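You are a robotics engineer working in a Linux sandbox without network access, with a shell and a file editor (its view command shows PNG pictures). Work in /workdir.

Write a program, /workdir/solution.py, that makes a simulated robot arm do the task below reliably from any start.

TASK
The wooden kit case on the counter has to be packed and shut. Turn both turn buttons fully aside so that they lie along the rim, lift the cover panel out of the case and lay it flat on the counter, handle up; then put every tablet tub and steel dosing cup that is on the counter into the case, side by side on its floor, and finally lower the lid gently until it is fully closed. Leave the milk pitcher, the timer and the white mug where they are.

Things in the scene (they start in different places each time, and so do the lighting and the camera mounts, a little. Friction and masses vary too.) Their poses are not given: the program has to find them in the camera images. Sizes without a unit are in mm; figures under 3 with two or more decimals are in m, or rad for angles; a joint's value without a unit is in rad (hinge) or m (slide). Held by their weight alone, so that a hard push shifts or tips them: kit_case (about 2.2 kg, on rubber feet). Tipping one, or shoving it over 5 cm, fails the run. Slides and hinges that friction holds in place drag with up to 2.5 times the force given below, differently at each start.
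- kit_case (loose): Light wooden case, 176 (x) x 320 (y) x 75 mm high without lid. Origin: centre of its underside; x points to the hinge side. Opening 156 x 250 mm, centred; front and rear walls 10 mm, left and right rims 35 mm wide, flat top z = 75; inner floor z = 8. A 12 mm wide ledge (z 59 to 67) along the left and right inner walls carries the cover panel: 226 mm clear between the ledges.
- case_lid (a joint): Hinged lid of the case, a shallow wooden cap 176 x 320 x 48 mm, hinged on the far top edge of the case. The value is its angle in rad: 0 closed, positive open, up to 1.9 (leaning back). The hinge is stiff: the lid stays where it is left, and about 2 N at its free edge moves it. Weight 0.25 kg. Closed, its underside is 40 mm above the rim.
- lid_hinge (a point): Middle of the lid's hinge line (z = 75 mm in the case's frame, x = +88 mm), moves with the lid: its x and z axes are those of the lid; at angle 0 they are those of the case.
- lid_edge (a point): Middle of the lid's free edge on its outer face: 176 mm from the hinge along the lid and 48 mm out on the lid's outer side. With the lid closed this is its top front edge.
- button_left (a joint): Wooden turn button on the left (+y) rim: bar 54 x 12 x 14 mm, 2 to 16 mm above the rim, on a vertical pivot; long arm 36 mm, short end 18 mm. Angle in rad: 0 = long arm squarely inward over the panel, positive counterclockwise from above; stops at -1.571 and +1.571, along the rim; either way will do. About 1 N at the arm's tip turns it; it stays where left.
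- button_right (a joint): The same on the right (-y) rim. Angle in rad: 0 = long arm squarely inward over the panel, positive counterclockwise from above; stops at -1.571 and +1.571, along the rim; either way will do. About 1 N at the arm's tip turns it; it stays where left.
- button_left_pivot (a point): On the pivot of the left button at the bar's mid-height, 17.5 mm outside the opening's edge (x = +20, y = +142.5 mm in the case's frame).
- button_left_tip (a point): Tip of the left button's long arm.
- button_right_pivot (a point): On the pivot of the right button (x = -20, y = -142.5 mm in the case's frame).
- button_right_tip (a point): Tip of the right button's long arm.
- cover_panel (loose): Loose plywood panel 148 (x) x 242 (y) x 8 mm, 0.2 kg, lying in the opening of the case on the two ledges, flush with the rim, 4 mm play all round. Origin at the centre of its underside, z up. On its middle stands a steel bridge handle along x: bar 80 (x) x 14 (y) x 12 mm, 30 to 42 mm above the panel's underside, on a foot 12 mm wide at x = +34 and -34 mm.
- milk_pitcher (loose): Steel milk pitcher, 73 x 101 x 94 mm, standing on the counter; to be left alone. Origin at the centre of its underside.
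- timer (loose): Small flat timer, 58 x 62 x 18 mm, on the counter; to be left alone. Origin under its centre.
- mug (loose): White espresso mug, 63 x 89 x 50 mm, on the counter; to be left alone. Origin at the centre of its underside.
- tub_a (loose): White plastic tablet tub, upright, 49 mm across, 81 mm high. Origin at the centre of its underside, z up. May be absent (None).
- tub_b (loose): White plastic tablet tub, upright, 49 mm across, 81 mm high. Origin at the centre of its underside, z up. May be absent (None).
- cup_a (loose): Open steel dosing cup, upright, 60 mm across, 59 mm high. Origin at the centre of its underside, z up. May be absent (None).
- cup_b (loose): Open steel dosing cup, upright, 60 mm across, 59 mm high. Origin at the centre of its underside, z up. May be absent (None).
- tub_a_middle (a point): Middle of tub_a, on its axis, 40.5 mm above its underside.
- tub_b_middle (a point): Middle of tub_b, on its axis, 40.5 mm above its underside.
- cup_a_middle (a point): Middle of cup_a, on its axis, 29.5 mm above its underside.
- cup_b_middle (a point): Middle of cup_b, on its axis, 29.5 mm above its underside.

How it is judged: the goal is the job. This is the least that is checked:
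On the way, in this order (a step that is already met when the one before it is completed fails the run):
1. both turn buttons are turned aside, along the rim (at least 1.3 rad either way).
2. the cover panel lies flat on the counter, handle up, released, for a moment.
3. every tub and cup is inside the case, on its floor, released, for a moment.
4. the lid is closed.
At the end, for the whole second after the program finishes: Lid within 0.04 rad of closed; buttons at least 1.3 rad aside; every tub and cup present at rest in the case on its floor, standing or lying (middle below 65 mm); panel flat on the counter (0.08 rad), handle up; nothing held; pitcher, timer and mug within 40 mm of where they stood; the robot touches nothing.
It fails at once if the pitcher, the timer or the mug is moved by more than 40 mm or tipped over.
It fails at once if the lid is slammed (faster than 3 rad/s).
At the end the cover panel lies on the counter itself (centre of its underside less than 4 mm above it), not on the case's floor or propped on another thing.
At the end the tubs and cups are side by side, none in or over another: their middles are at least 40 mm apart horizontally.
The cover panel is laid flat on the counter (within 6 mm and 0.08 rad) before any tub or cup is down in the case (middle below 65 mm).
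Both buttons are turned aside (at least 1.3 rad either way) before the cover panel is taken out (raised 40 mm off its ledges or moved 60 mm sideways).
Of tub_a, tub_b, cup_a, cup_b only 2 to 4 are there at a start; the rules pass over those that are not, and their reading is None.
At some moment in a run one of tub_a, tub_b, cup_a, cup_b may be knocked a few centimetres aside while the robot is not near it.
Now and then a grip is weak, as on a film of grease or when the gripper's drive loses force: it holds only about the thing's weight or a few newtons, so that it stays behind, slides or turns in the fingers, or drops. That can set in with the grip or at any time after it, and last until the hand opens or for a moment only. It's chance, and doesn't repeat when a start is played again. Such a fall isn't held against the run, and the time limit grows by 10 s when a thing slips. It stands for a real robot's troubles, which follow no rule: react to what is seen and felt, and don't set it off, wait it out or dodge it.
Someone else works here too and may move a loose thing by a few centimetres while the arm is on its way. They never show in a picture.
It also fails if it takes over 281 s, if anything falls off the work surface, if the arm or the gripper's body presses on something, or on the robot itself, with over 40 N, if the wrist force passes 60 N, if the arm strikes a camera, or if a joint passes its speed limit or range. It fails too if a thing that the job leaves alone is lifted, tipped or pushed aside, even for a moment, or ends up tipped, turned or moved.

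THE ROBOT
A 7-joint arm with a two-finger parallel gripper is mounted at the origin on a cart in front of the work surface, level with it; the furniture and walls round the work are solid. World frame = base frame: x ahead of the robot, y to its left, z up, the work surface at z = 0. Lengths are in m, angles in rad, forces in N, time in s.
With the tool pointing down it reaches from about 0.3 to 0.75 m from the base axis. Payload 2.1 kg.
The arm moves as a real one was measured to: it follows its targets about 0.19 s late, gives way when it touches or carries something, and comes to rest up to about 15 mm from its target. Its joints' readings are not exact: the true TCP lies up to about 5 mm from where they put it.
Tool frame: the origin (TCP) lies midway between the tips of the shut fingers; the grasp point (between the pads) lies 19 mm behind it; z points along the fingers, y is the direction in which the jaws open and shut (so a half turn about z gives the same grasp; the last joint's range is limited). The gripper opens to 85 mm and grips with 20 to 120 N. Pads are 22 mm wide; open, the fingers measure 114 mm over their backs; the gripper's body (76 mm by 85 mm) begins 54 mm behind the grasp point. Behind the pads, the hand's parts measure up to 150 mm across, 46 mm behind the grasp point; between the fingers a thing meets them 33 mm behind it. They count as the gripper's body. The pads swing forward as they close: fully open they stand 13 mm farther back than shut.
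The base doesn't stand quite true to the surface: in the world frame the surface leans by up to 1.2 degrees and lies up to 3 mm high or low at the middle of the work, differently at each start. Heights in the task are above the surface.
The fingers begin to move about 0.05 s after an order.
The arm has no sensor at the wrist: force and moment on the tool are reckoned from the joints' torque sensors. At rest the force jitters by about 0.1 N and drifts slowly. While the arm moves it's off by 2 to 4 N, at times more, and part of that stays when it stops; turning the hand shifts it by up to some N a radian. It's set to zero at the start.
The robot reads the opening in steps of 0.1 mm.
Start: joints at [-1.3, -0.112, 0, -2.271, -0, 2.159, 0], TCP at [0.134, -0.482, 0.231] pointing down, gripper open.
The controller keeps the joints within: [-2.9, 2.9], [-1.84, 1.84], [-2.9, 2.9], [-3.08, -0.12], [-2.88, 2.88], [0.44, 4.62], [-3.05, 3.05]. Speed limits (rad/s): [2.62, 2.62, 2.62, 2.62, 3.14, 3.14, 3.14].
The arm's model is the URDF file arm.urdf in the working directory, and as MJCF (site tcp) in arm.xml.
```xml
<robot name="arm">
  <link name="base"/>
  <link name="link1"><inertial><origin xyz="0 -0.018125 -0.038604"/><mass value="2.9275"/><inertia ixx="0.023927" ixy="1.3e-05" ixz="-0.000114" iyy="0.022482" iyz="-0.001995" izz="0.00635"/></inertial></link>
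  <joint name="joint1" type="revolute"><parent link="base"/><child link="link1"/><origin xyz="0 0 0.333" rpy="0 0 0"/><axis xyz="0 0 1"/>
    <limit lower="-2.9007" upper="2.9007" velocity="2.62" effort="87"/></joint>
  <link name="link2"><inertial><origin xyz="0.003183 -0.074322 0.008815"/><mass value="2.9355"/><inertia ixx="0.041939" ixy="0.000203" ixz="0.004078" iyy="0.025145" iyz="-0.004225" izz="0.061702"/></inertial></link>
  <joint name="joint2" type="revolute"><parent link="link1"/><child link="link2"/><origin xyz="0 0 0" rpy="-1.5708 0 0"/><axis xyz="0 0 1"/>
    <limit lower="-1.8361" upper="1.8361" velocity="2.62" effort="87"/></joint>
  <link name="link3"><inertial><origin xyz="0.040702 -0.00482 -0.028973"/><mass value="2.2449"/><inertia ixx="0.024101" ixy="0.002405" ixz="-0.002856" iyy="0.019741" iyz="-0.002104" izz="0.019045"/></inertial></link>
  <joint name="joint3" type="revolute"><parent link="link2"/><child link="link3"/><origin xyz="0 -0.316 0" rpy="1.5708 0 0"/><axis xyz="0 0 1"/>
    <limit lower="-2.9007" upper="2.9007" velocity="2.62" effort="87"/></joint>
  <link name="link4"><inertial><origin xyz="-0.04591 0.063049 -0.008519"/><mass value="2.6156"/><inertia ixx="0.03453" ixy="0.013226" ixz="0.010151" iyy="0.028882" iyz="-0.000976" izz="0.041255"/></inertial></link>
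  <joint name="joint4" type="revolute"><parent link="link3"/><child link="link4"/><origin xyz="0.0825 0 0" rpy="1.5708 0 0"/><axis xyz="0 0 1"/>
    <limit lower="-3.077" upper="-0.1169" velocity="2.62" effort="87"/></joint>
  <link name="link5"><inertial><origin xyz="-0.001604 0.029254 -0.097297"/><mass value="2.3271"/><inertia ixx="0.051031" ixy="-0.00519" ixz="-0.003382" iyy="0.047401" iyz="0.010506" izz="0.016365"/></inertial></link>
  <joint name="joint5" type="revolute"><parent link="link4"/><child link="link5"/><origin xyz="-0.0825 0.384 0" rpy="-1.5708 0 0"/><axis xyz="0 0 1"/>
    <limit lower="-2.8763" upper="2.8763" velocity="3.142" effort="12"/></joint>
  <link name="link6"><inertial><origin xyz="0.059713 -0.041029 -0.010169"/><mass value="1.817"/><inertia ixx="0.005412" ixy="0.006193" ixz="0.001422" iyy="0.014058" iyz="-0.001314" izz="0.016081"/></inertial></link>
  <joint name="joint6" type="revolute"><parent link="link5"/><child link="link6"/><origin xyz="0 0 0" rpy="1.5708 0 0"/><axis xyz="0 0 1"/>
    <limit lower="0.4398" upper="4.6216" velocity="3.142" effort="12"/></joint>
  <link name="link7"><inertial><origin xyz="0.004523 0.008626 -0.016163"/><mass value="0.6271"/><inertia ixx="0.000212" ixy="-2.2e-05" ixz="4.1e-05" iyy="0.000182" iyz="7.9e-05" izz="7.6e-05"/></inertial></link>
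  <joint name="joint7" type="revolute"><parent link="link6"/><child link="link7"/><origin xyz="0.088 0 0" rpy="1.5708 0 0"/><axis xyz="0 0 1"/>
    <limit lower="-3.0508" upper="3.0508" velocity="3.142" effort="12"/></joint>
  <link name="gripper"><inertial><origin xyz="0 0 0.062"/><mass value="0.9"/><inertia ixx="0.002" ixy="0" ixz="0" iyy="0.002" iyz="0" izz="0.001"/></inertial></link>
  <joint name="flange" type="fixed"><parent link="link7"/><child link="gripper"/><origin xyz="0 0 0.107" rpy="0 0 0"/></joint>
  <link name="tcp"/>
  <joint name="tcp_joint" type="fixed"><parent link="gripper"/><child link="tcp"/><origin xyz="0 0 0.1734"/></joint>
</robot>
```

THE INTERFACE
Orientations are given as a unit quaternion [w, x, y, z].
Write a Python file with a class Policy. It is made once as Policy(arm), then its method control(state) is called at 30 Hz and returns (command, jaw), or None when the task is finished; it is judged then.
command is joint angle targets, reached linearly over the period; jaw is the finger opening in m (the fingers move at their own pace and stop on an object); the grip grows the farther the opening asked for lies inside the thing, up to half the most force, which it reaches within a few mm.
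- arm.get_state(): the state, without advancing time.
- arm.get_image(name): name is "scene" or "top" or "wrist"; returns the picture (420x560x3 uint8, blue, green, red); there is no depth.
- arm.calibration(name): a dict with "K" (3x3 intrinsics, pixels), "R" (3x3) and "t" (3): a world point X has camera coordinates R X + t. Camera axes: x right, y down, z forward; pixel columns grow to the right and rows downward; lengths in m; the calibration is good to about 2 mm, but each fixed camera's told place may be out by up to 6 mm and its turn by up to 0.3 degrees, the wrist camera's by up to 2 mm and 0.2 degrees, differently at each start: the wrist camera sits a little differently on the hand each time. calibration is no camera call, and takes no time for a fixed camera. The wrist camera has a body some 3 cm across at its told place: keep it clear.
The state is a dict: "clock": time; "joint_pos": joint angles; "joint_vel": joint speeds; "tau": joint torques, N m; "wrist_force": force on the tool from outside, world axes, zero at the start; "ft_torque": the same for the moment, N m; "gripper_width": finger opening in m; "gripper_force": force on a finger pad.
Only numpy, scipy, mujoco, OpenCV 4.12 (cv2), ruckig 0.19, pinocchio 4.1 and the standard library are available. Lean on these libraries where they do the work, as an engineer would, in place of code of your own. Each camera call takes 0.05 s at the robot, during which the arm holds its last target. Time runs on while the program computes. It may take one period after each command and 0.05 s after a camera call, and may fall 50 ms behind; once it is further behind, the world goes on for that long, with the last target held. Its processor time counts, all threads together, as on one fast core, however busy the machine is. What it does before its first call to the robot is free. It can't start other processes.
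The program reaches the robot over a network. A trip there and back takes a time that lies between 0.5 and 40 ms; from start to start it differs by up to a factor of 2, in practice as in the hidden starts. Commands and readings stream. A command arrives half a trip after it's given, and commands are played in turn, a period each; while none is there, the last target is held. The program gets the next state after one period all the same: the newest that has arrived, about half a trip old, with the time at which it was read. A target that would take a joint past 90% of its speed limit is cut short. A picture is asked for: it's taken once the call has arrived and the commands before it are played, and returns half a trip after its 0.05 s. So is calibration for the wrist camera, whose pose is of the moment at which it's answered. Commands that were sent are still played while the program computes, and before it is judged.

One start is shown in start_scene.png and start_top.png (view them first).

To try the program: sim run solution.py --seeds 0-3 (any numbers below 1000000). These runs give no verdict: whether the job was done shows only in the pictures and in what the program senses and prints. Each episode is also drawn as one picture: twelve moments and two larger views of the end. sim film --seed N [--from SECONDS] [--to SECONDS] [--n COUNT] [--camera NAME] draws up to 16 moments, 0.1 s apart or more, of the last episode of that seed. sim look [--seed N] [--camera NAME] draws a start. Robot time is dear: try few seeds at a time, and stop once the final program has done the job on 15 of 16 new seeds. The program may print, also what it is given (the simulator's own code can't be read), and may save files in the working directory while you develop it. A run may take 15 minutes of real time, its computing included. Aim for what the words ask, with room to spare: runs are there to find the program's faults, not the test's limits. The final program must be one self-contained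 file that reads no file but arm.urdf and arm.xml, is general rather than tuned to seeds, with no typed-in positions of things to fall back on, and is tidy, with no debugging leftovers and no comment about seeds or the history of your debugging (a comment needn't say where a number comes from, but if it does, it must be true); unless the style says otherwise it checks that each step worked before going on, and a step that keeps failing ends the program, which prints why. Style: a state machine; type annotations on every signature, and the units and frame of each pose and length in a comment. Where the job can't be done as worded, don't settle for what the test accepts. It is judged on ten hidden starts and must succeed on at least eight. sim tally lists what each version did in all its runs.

```bash
cd /workdir; ls -la; cat arm.xml; sim --help; nproc; python3 --version
```

View /workdir/start_scene.png

View /workdir/start_top.png

```text
total 620
drwxr-xr-x  3 agent agent   4096 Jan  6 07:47 .
drwxr-xr-x 23 root  root    4096 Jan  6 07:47 ..
-rw-r--r--  1 agent agent   3548 Jan  1  1970 arm.urdf
-rw-r--r--  1 agent agent   2519 Jan  1  1970 arm.xml
drwxr-xr-x  2 agent agent   4096 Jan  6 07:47 pics
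-rw-r--r--  1 agent agent 350087 Jan  1  1970 start_scene.png
-rw-r--r--  1 agent agent 261967 Jan  1  1970 start_top.png
<mujoco model="arm">
  <compiler angle="radian" eulerseq="XYZ"/>
  <worldbody>
    <body name="link1" pos="0 0 0.333" euler="0 0 0">
      <joint name="joint1" axis="0 0 1" range="-2.9007 2.9007" armature="0.186"/>
      <inertial pos="0 -0.018125 -0.038604" mass="2.9275" fullinertia="0.023927 0.022482 0.00635 1.3e-05 -0.000114 -0.001995"/>
      <body name="link2" pos="0 0 0" euler="-1.5708 0 0">
        <joint name="joint2" axis="0 0 1" range="-1.8361 1.8361" armature="0.12"/>
        <inertial pos="0.003183 -0.074322 0.008815" mass="2.9355" fullinertia="0.041939 0.025145 0.061702 0.000203 0.004078 -0.004225"/>
        <body name="link3" pos="0 -0.316 0" euler="1.5708 0 0">
          <joint name="joint3" axis="0 0 1" range="-2.9007 2.9007" armature="0.113"/>
          <inertial pos="0.040702 -0.00482 -0.028973" mass="2.2449" fullinertia="0.024101 0.019741 0.019045 0.002405 -0.002856 -0.002104"/>
          <body name="link4" pos="0.0825 0 0" euler="1.5708 0 0">
            <joint name="joint4" axis="0 0 1" range="-3.077 -0.1169" armature="0.0824"/>
            <inertial pos="-0.04591 0.063049 -0.008519" mass="2.6156" fullinertia="0.03453 0.028882 0.041255 0.013226 0.010151 -0.000976"/>
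            <body name="link5" pos="-0.0825 0.384 0" euler="-1.5708 0 0">
              <joint name="joint5" axis="0 0 1" range="-2.8763 2.8763" armature="0.0737"/>
              <inertial pos="-0.001604 0.029254 -0.097297" mass="2.3271" fullinertia="0.051031 0.047401 0.016365 -0.00519 -0.003382 0.010506"/>
              <body name="link6" pos="0 0 0" euler="1.5708 0 0">
                <joint name="joint6" axis="0 0 1" range="0.4398 4.6216" armature="0.0347"/>
                <inertial pos="0.059713 -0.041029 -0.010169" mass="1.817" fullinertia="0.005412 0.014058 0.016081 0.006193 0.001422 -0.001314"/>
                <body name="link7" pos="0.088 0 0" euler="1.5708 0 0">
                  <joint name="joint7" axis="0 0 1" range="-3.0508 3.0508" armature="0.0344"/>
                  <inertial pos="0.004523 0.008626 -0.016163" mass="0.6271" fullinertia="0.000212 0.000182 7.6e-05 -2.2e-05 4.1e-05 7.9e-05"/>
                  <body name="gripper" pos="0 0 0.107" euler="0 0 0">
                    <inertial pos="0 0 0.062" mass="0.9" diaginertia="0.002 0.002 0.001"/>
                    <site name="tcp" pos="0 0 0.1734"/>
                  </body>
                </body>
              </body>
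            </body>
          </body>
        </body>
      </body>
    </body>
  </worldbody>
</mujoco>usage: sim [-h] {run,look,film,tally} ...

positional arguments:
  {run,look,film,tally}

options:
  -h, --help            show this help message and exit
4
Python 3.13.15
```

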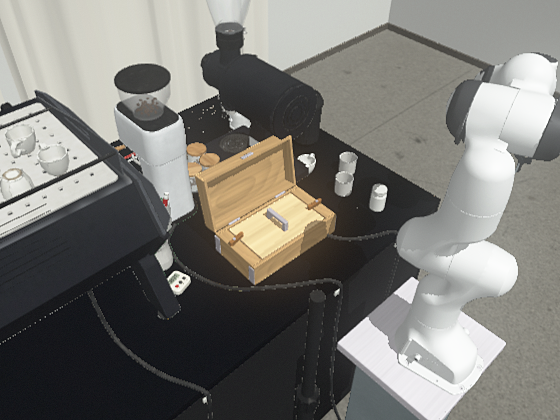

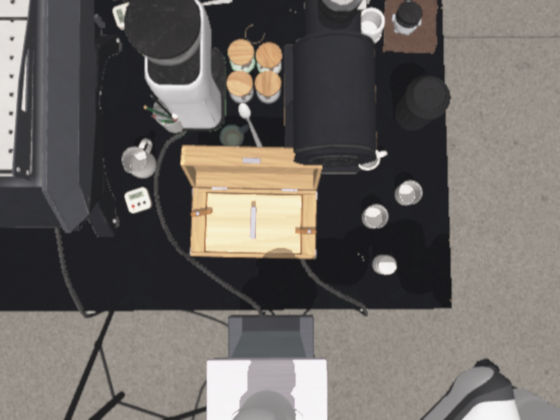

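```bash
cd /workdir; for c in run look film tally; do sim $c --help; done; ls pics; sim look --seed 1; sim look --seed 2 --camera top; ls pics
```

```text
usage: sim run [-h] [--seeds SEEDS] [--film] program

positional arguments:
  program

options:
  -h, --help     show this help message and exit
  --seeds SEEDS
  --film
usage: sim look [-h] [--seed SEED] [--camera CAMERA]

options:
  -h, --help       show this help message and exit
  --seed SEED
  --camera CAMERA
usage: sim film [-h] [--seed SEED] [--from START] [--to STOP] [--n N]
                [--camera CAMERA]

options:
  -h, --help       show this help message and exit
  --seed SEED
  --from START
  --to STOP
  --n N
  --camera CAMERA
usage: sim tally [-h] [program]

positional arguments:
  program

options:
  -h, --help  show this help message and exit
picture: /workdir/pics/look_1.png
picture: /workdir/pics/look_2.png
look_1.png
look_2.png
```

View /workdir/pics/look_1.png

View /workdir/pics/look_2.png

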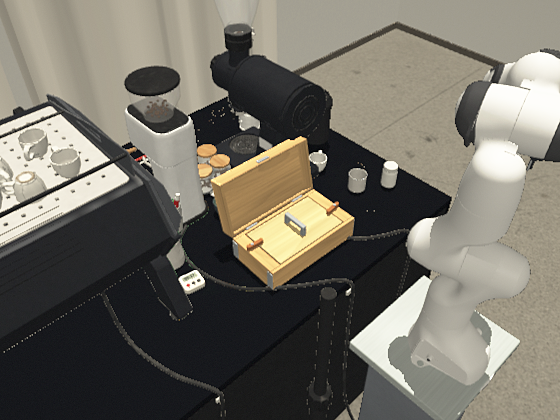

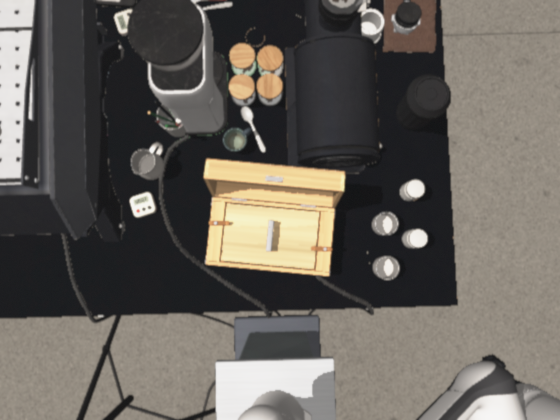

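```bash
cd /workdir; mkdir -p data dev; cat > dev/probe0.py <<'E'
import numpy as np, pickle, os, time, glob
class Policy:
    def __init__(s, arm):
        s.arm=arm
    def control(s, st):
        d={'state':st}
        for n in ('scene','top','wrist'):
            d[n]=(s.arm.get_image(n), s.arm.calibration(n))
        for n in ('scene','top'):
            d[n+'2']=s.arm.get_image(n)
        i=len(glob.glob('/workdir/data/p0_*'))
        fn='/workdir/data/p0_%d.pkl'%time.time_ns()
        pickle.dump(d,open(fn,'wb'))
        print(fn, os.getcwd(), st)
        for n in ('scene','top','wrist'):
            c=d[n][1]; print(n, np.round(c['K'],1).tolist(), np.round(c['R'],3).tolist(), np.round(-np.array(c['R']).T@c['t'],4))
        return None
E
time sim run dev/probe0.py --seeds 0-1; ls data pics
```

```text
seed 0: ran (1.64 s)
  peaks (forces smoothed over 0.04 s; joint_speed as a share of its limit): {'wrist_N': 0.05, 'joint_speed': 0.0}
  printed:
    /workdir/data/p0_1799221716012360485.pkl /workdir {'clock': 0.0, 'joint_pos': array([-1.30000715e+00, -1.11777044e-01,  5.24427897e-05, -2.27145312e+00,
           -3.01789130e-07,  2.15897267e+00,  1.37312913e-05]), 'joint_vel': array([-0.00076352, -0.0004254 , -0.00115826,  0.00066373,  0.00057442,
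            0.00087828, -0.00161385]), 'tau': array([-7.58013881e-02, -2.63798844e+01, -1.89043983e-01,  2.30588120e+01,
            6.67189663e-01,  2.46034785e+00, -7.57557473e-03]), 'wrist_force': array([0., 0., 0.]), 'ft_torque': array([-0.00150537, -0.00097373, -0.00226432]), 'gripper_force': 0.0, 'gripper_width': 0.08536}
    scene [[541.8, 0.0, 282.3], [0.0, 541.8, 200.9], [0.0, 0.0, 1.0]] [[-0.716, -0.698, -0.028], [-0.463, 0.504, -0.729], [0.523, -0.509, -0.684]] [-0.312   0.7817  1.1996]
    top [[522.1, 0.0, 278.5], [0.0, 522.1, 209.1], [0.0, 0.0, 1.0]] [[0.003, -1.0, -0.009], [-0.996, -0.002, -0.085], [0.085, 0.01, -0.996]] [ 0.4568 -0.023   1.4111]
    wrist [[425.0, 0.0, 285.2], [0.0, 425.0, 210.3], [0.0, 0.0, 1.0]] [[0.964, 0.267, 0.001], [0.256, -0.924, 0.284], [0.076, -0.273, -0.959]] [ 0.1154 -0.4118  0.3735]
seed 1: ran (1.64 s)
  peaks (forces smoothed over 0.04 s; joint_speed as a share of its limit): {'wrist_N': 0.04, 'joint_speed': 0.0}
  printed:
    /workdir/data/p0_1799221714961045803.pkl /workdir {'clock': 0.0, 'joint_pos': array([-1.29999856e+00, -1.11780951e-01,  1.62515125e-06, -2.27147178e+00,
            2.13227892e-06,  2.15898989e+00, -3.58276527e-06]), 'joint_vel': array([-0.00067167,  0.00012821,  0.00081672,  0.0010353 ,  0.00058444,
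            0.00031178, -0.00069289]), 'tau': array([ 4.37909627e-01, -2.65664561e+01,  3.81221850e-01,  2.29973733e+01,
            6.73051087e-01,  2.44635597e+00, -8.35411804e-03]), 'wrist_force': array([0., 0., 0.]), 'ft_torque': array([ 0.00223445, -0.00511233,  0.00151253]), 'gripper_force': 0.0, 'gripper_width': 0.08536}
    scene [[541.8, 0.0, 282.3], [0.0, 541.8, 200.9], [0.0, 0.0, 1.0]] [[-0.687, -0.727, 0.008], [-0.501, 0.466, -0.729], [0.527, -0.505, -0.684]] [-0.2765  0.8147  1.2031]
    top [[522.1, 0.0, 278.5], [0.0, 522.1, 209.1], [0.0, 0.0, 1.0]] [[-0.019, -1.0, 0.007], [-0.999, 0.019, -0.044], [0.044, -0.008, -0.999]] [ 0.4793 -0.0165  1.4051]
    wrist [[425.0, 0.0, 285.2], [0.0, 425.0, 210.3], [0.0, 0.0, 1.0]] [[0.964, 0.267, 0.001], [0.256, -0.924, 0.284], [0.076, -0.273, -0.959]] [ 0.1154 -0.4118  0.3735]
2 run
data:
p0_1799221714961045803.pkl
p0_1799221716012360485.pkl

pics:
look_1.png
look_2.png

real	0m6.733s
user	0m0.033s
sys	0m0.004s
```

```bash
cd /workdir; for s in 0 1; do :; done; mv data/p0_1799221716012360485.pkl data/s0.pkl; mv data/p0_1799221714961045803.pkl data/s1.pkl
for s in 2 3 4 5 6 7 8 9 10 11; do sim run dev/probe0.py --seeds $s >/dev/null; mv data/p0_* data/s$s.pkl; done
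cat > dev/m.py <<'E'
import pickle,cv2,numpy as np
ims=[];w=[]
for s in range(12):
    d=pickle.load(open(f'data/s{s}.pkl','rb'))
    ims.append(cv2.resize(d['top'][0][90:330,60:470],None,fx=1.5,fy=1.5,interpolation=cv2.INTER_CUBIC))
    w.append(d['wrist'][0])
cv2.imwrite('pics/m.png',np.vstack([np.hstack(ims[i:i+3]) for i in range(0,12,3)]))
cv2.imwrite('pics/w.png',np.vstack([np.hstack(w[i:i+2]) for i in range(0,4,2)]))
E
python3 dev/m.py
```

View /workdir/pics/m.png

View /workdir/pics/w.png

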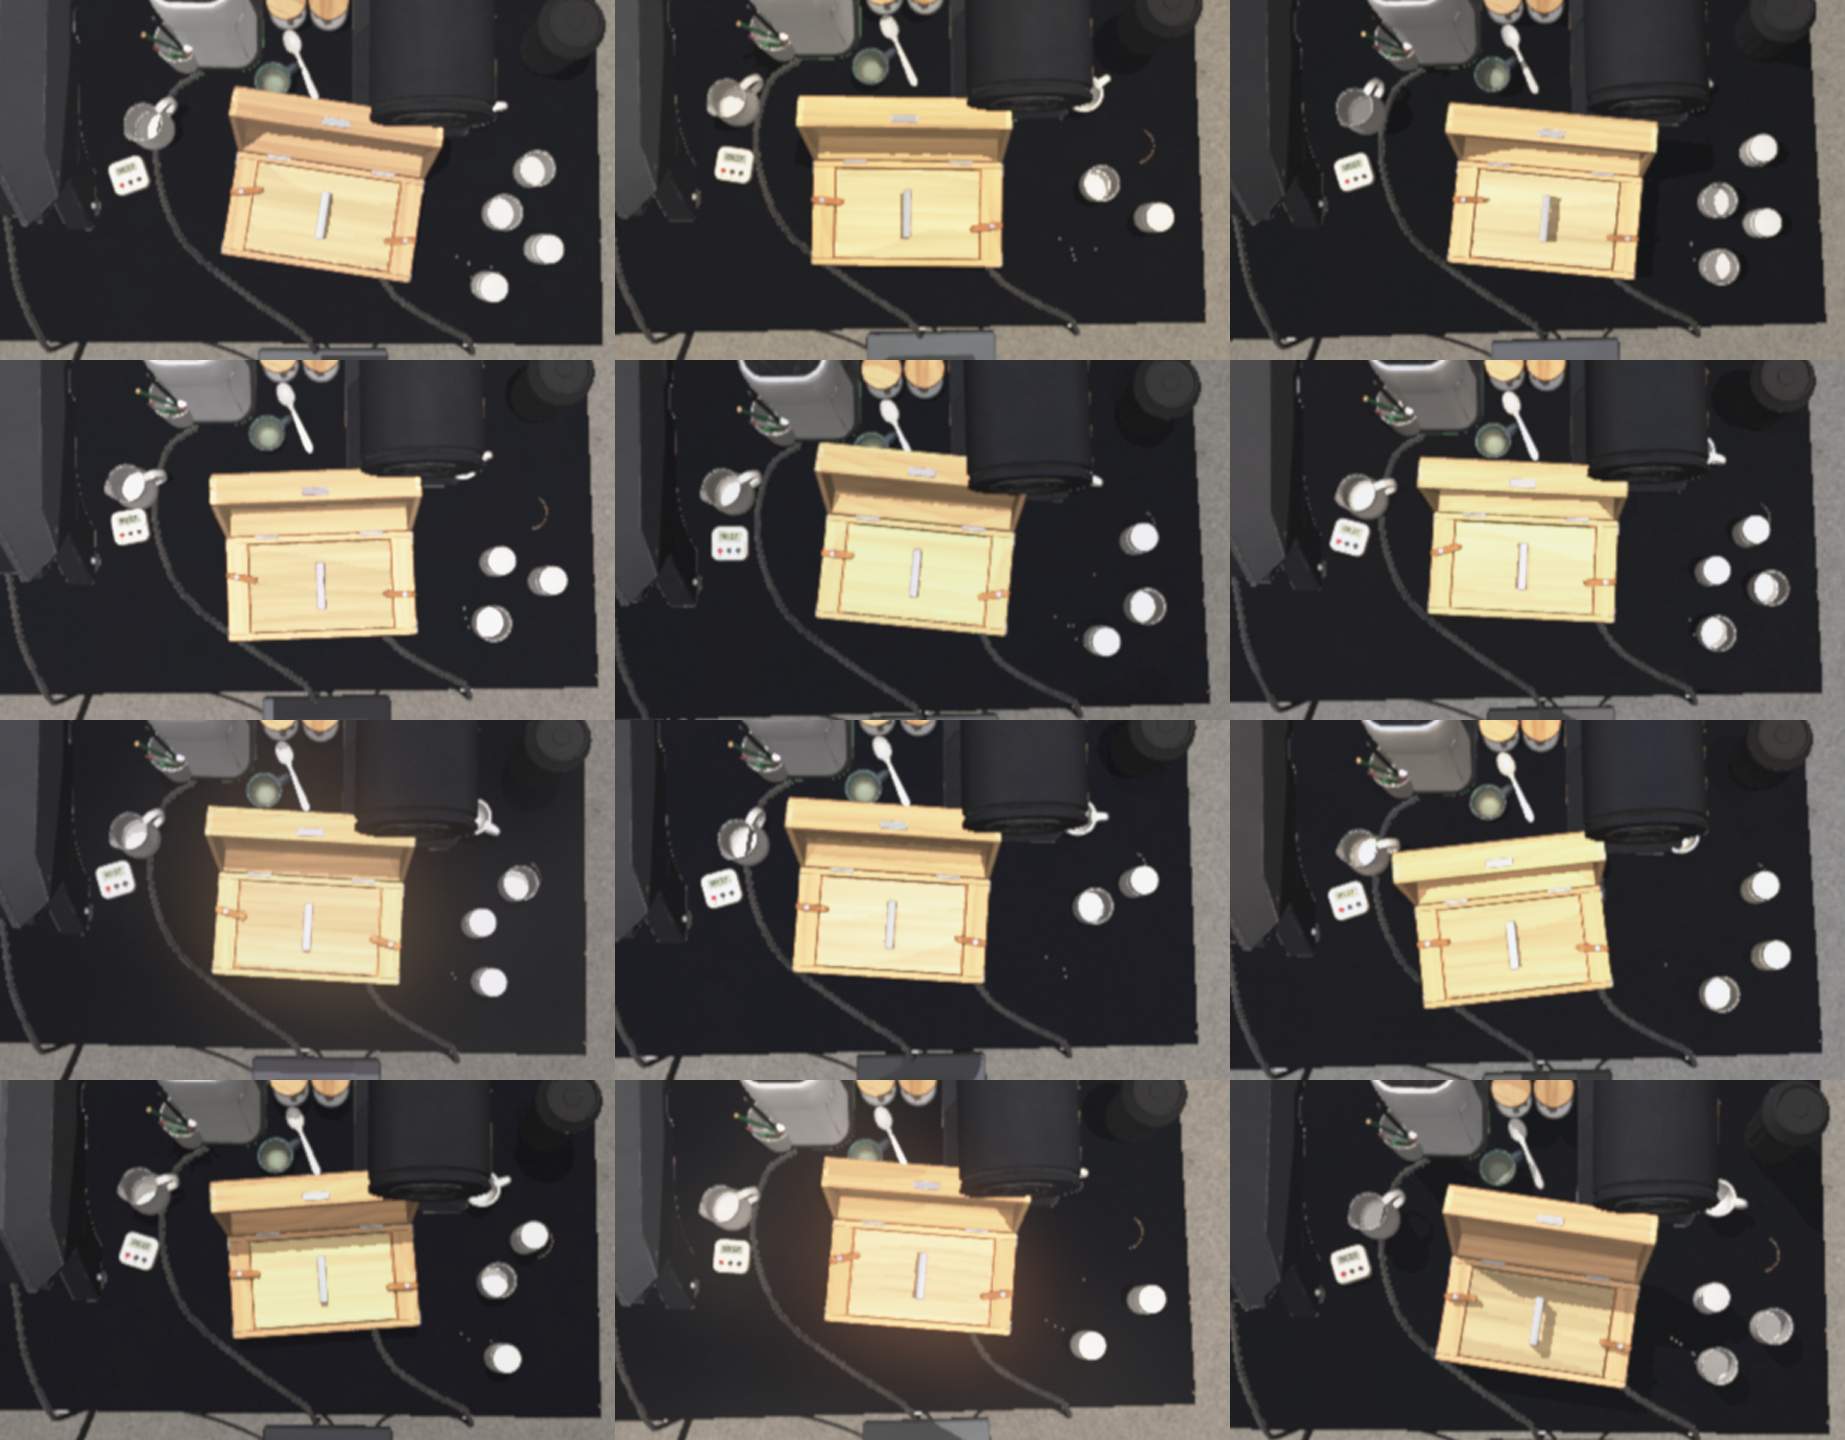

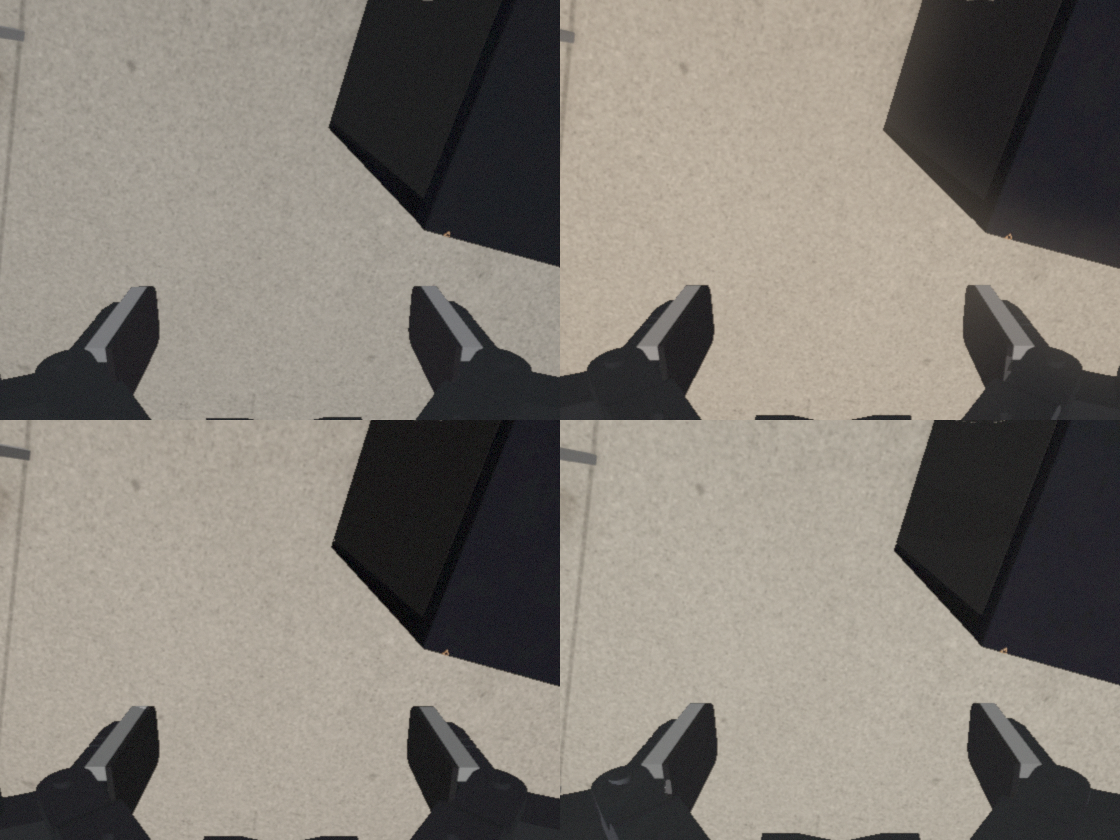

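```bash
cd /workdir; cat > dev/m2.py <<'E'
import pickle,cv2,numpy as np
def ortho(img,c,z,x0=0.1,x1=0.95,y0=-0.55,y1=0.8,res=0.001):
    xs=np.arange(x1,x0,-res);ys=np.arange(y1,y0,-res)
    X,Y=np.meshgrid(xs,ys,indexing='ij');P=np.stack([X,Y,np.full_like(X,z)],-1)
    p=(P@np.array(c['R']).T+c['t'])@np.array(c['K']).T
    o=cv2.remap(img,(p[...,0]/p[...,2]).astype('f4'),(p[...,1]/p[...,2]).astype('f4'),cv2.INTER_CUBIC)
    o=(255*(o/255.)**0.6).astype('u1')
    for x in np.arange(0.1,1,0.1):
        r=int((x1-x)/res);cv2.line(o,(0,r),(o.shape[1],r),(0,160,0),1);cv2.putText(o,'%.1f'%x,(0,r),0,.5,(0,255,255))
    for y in np.arange(-0.5,.8,0.1):
        r=int((y1-y)/res);cv2.line(o,(r,0),(r,o.shape[0]),(0,160,0),1);cv2.putText(o,'%.1f'%y,(r,12),0,.5,(0,255,255))
    return o
d=pickle.load(open('data/s0.pkl','rb'))
cv2.imwrite('pics/m.png',ortho(*d['top'],0))
cv2.imwrite('pics/w.png',cv2.resize((255*(d['scene'][0]/255.)**0.6).astype('u1'),None,fx=3,fy=3,interpolation=cv2.INTER_CUBIC))
import mujoco
m=mujoco.MjModel.from_xml_path('arm.xml');dd=mujoco.MjData(m)
for s in range(5):
    d=pickle.load(open(f'data/s{s}.pkl','rb'))
    dd.qpos[:]=d['state']['joint_pos'];mujoco.mj_kinematics(m,dd)
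    R=dd.site_xmat[0].reshape(3,3);p=dd.site_xpos[0];c=d['wrist'][1]
    print(R.round(3),p, R.T@(-c['R'].T@c['t']-p), (R.T@c['R'].T).round(4), c['K'][0], np.std(d['top'][0].astype(float)-d['top2']))
E
python3 dev/m2.py
```

View /workdir/pics/m.png

View /workdir/pics/w.png

```text
[[ 0.268 -0.964 -0.   ]
 [-0.964 -0.268  0.001]
 [-0.001 -0.    -1.   ]] [ 0.13368967 -0.48146687  0.23108751] [-0.07210356 -0.00098011 -0.14238874] [[ 5.000e-04  9.587e-01  2.844e-01]
 [-1.000e+00  7.000e-04 -4.000e-04]
 [-6.000e-04 -2.844e-01  9.587e-01]] [424.9536506    0.         285.21574758] 0.6684361462871132
[[ 0.268 -0.964 -0.   ]
 [-0.964 -0.268  0.001]
 [-0.001 -0.    -1.   ]] [ 0.13366975 -0.48146959  0.23108252] [-0.07210472 -0.0009823  -0.14239551] [[ 5.000e-04  9.587e-01  2.844e-01]
 [-1.000e+00  7.000e-04 -4.000e-04]
 [-6.000e-04 -2.844e-01  9.587e-01]] [424.9536506    0.         285.21574758] 0.6878277072456184
[[ 0.268 -0.964 -0.   ]
 [-0.964 -0.268  0.001]
 [-0.001  0.    -1.   ]] [ 0.13370746 -0.48147039  0.23108539] [-0.07210707 -0.00097562 -0.14239352] [[ 6.000e-04  9.587e-01  2.844e-01]
 [-1.000e+00  7.000e-04 -4.000e-04]
 [-6.000e-04 -2.844e-01  9.587e-01]] [424.9536506    0.         285.21574758] 0.7188483049152262
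[[ 0.268 -0.964 -0.   ]
 [-0.964 -0.268  0.001]
 [-0.001 -0.    -1.   ]] [ 0.13373444 -0.48145009  0.23108686] [-0.07210574 -0.00098082 -0.14239223] [[ 5.000e-04  9.587e-01  2.844e-01]
 [-1.000e+00  7.000e-04 -4.000e-04]
 [-6.000e-04 -2.844e-01  9.587e-01]] [424.9536506    0.         285.21574758] 0.6601912270981156
[[ 0.268 -0.964 -0.   ]
 [-0.964 -0.268  0.001]
 [-0.001 -0.    -1.   ]] [ 0.13367318 -0.48147062  0.23108902] [-0.07210817 -0.00098027 -0.14239048] [[ 6.000e-04  9.587e-01  2.844e-01]
 [-1.000e+00  7.000e-04 -4.000e-04]
 [-6.000e-04 -2.844e-01  9.587e-01]] [424.9536506    0.         285.21574758] 0.723748435801261
```

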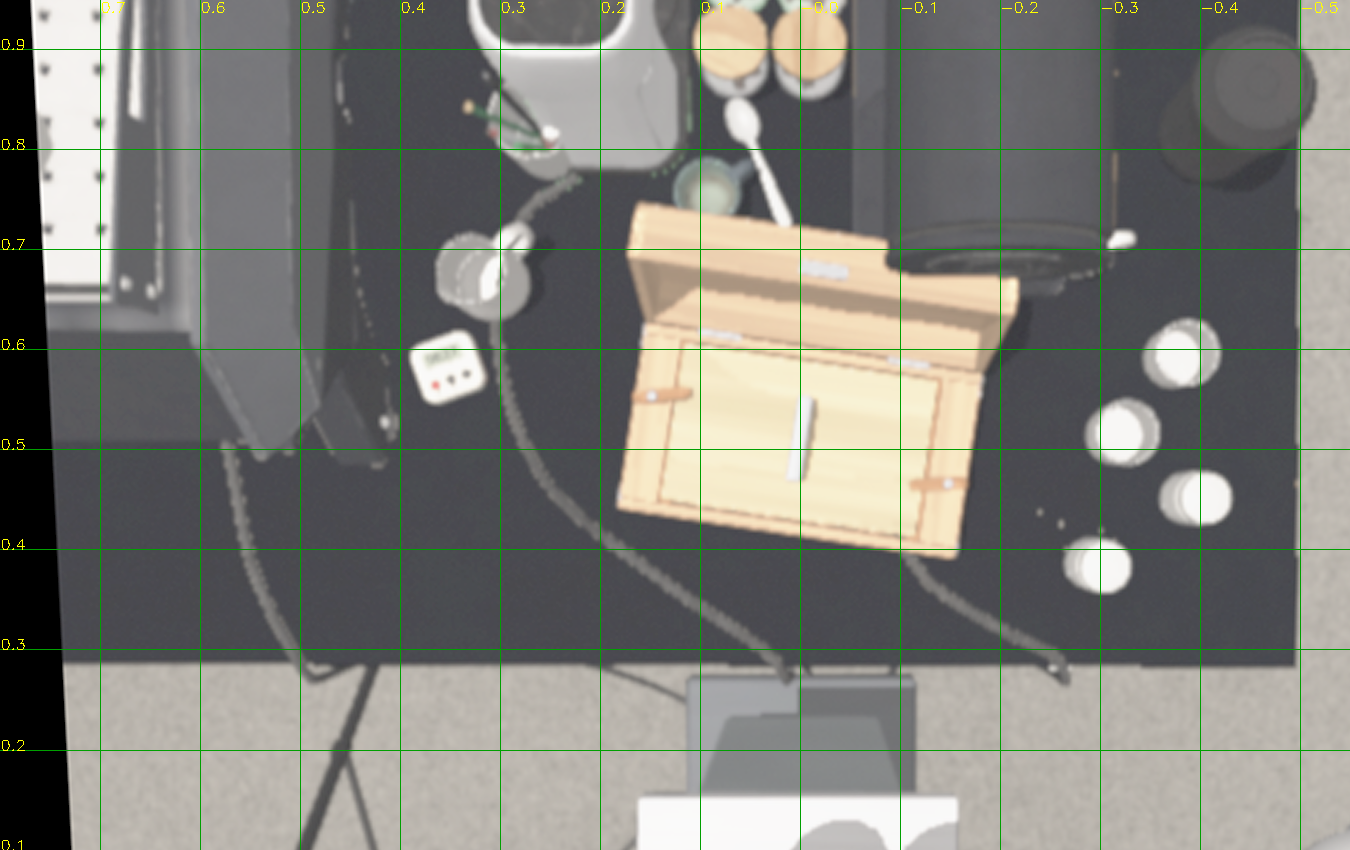

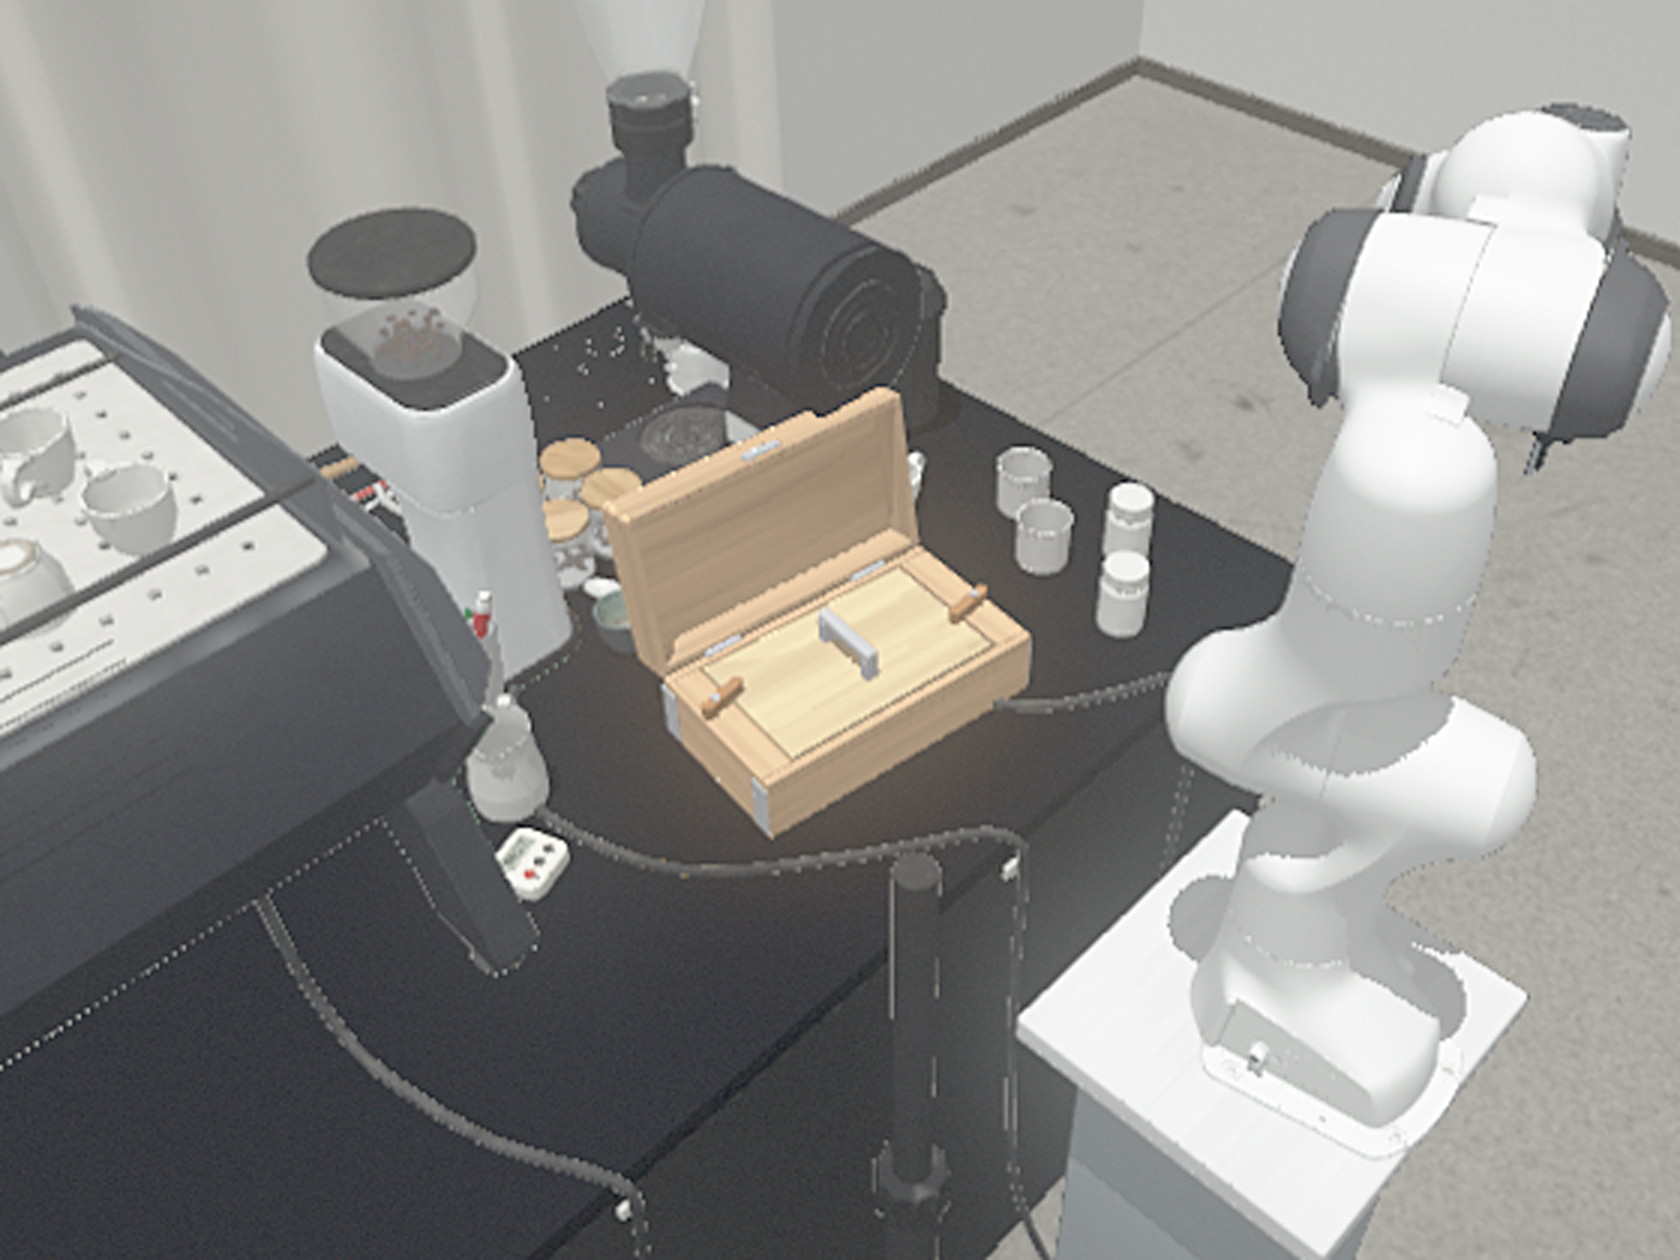

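```bash
cd /workdir; cat > dev/m3.py <<'E'
import pickle,cv2,numpy as np
d=pickle.load(open('data/s0.pkl','rb'))
cv2.imwrite('pics/w.png',cv2.resize((255*(d['top'][0]/255.)**0.6).astype('u1'),None,fx=3,fy=3,interpolation=cv2.INTER_CUBIC))
E
python3 dev/m3.py
cat > dev/probe1.py <<'E'
import numpy as np, pickle, time, mujoco
from scipy.spatial.transform import Rotation as Rot
class Policy:
    def __init__(s, arm):
        s.arm=arm; s.m=mujoco.MjModel.from_xml_path('arm.xml'); s.d=mujoco.MjData(s.m); s.g=s.run(); s.log=[]; s.pics=[]; s.jaw=0.085
    def fk(s,q):
        s.d.qpos[:]=q; mujoco.mj_kinematics(s.m,s.d); mujoco.mj_comPos(s.m,s.d); return s.d.site_xpos[0].copy(), s.d.site_xmat[0].reshape(3,3).copy()
    def ik(s,p,R,q):
        q=q.copy()
        for i in range(6):
            a,B=s.fk(q); e=np.r_[p-a,Rot.from_matrix(R@B.T).as_rotvec()]
            J=np.zeros((6,7)); mujoco.mj_jacSite(s.m,s.d,J[:3],J[3:],0)
            J=np.vstack([J,np.eye(7)[2]]); q+=np.linalg.solve(J.T@J+1e-5*np.eye(7),J.T@np.r_[e,-q[2]])
        return q
    def move(s,p,yaw,T,hold=1.2,pic=False):
        p0,R0=s.fk(s.q); y0=np.arctan2(R0[1,0],R0[0,0]); n=int(T*30)
        for i in range(1,n+1):
            u=i/n; u=u**3*(10-15*u+6*u*u); y=y0+(yaw-y0)*u
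            R=np.array([[np.cos(y),np.sin(y),0],[np.sin(y),-np.cos(y),0],[0,0,-1]])
            s.q=s.ik(p0+(np.array(p)-p0)*u,R,s.q); yield
        for i in range(int(hold*30)): yield
        print(p,'err mm',((s.fk(s.st['joint_pos'])[0]-p)*1000).round(1),'dq mrad',((s.st['joint_pos']-s.q)*1000).round(1),'F',s.st['wrist_force'].round(1))
        if pic: s.pics.append({n:(s.arm.get_image(n),s.arm.calibration(n)) for n in('wrist','top','scene')})
    def run(s):
        s.q=np.array(s.st['joint_pos'])
        yield from s.move([0.42,-0.35,0.26],-0.6,2,pic=True)
        yield from s.move([0.50,-0.33,0.18],0,1.5,pic=True)
        yield from s.move([0.45,-0.2,0.32],0,1.5,hold=0)
        yield from s.move([0.45,0,0.32],0,1.5,pic=True)
        yield from s.move([0.47,0,0.22],0,1.5,pic=True)
        for dz in (0.002,0.004,0.008,0.004,0): yield from s.move([0.47,0,0.22+dz],0,.3,hold=.8)
        for dz in (0.002,0.004,0.008,0.004,0): yield from s.move([0.47,dz,0.22],0,.3,hold=.8)
        s.jaw=0
        yield from s.move([0.47,0.11,0.17],0,1.5,pic=True)
        yield from s.move([0.37,0.34,0.2],0,2,pic=True)
        pickle.dump((s.log,s.pics),open('/workdir/data/p1.pkl','wb'))
    def control(s, st):
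        s.st=st
        try: next(s.g)
        except StopIteration: return None
        s.log.append((st,s.q.copy(),s.jaw))
        return s.q,s.jaw
E
sim run dev/probe1.py --seeds 0
```

View /workdir/pics/w.png

```text
seed 0: ran (32.27 s)
  peaks (forces smoothed over 0.04 s; joint_speed as a share of its limit): {'wrist_N': 0.94, 'joint_speed': 0.22}
  printed:
    [0.42, -0.35, 0.26] err mm [-1.3  3.2 -3.5] dq mrad [-11.2 -13.6  14.4 -28.4   0.   25.2  17.2] F [-4.5  0.1 -1.8]
    [0.5, -0.33, 0.18] err mm [-6.   5.6 -1.3] dq mrad [-12.5 -12.7  14.4 -18.9   0.   -5.7  16.3] F [-6.6 -2.4 -0.7]
    [0.45, -0.2, 0.32] err mm [ 8.2 -6.  -2.7] dq mrad [-18.2  26.8  14.4  19.9   0.   12.7 -21.2] F [-6.1 -2.8 -0.1]
    [0.45, 0, 0.32] err mm [ 5.4 -1.1 -3.3] dq mrad [-14.8  19.5  13.2  10.3  -0.    7.9 -17.6] F [-6.7 -4.3 -0.6]
    [0.47, 0, 0.22] err mm [-3.2 -1.1 -0.1] dq mrad [-14.8   2.   13.2   5.7  -0.  -19.5 -17.3] F [-6.4 -1.9  0.3]
    [0.47, 0, 0.222] err mm [-3.2 -1.1 -2.1] dq mrad [-14.8   4.7  13.2   2.9   0.  -14.1 -17.3] F [-6.5 -1.9  0.3]
    [0.47, 0, 0.224] err mm [-3.2 -1.1 -4.1] dq mrad [-14.8   7.2  13.2   0.1   0.   -8.7 -17.3] F [-6.5 -2.   0.3]
    [0.47, 0, 0.228] err mm [-2.7 -1.1 -6.4] dq mrad [-14.8   8.9  13.2  -5.3   0.    2.1 -17.3] F [-6.3 -2.3 -0.7]
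    [0.47, 0, 0.224] err mm [-2.7 -1.1 -2.4] dq mrad [-14.8   3.8  13.2   0.4   0.   -8.7 -17.3] F [-6.4 -2.4 -0.7]
    [0.47, 0, 0.22] err mm [-3.  -1.1  1.2] dq mrad [-14.8  -1.2  13.2   5.3   0.  -19.5 -17.3] F [-6.3 -2.6 -0.4]
    [0.47, 0.002, 0.22] err mm [-3.  -2.3  1.2] dq mrad [-17.4  -1.2  13.2   5.3   0.  -19.5 -18.9] F [-5.8 -1.8  0.6]
    [0.47, 0.004, 0.22] err mm [-3.  -2.2  1.2] dq mrad [-17.1  -1.3  13.2   5.2   0.  -19.5 -18.7] F [-6.3 -2.2  0.4]
    [0.47, 0.008, 0.22] err mm [-3.1 -2.   1.3] dq mrad [-16.6  -1.4  13.2   5.1   0.  -19.5 -18.4] F [-6.4 -2.6  0.3]
    [0.47, 0.004, 0.22] err mm [-3.   0.3  1.3] dq mrad [ -8.1  -1.3   9.5   5.2  -0.  -19.5  -9.9] F [-6.4 -3.1  0.4]
    [0.47, 0, 0.22] err mm [-3.   2.   1.3] dq mrad [ -0.5  -1.2   5.1   5.3   0.  -19.5  -1.4] F [-5.5 -2.8 -1.2]
    [0.47, 0.11, 0.17] err mm [-4.8 -3.4 -0.3] dq mrad [-10.3  -5.5   5.9  -3.5   0.  -16.5 -18.9] F [-7.  -3.9 -1.4]
    [0.37, 0.34, 0.2] err mm [-1.6 -4.  -2.7] dq mrad [-13.  -14.2   9.4 -27.    0.   23.2 -18.5] F [-5.8 -2.  -0.4]
seed 0 drawn, picture: /workdir/pics/film_13_0.png
1 run
```

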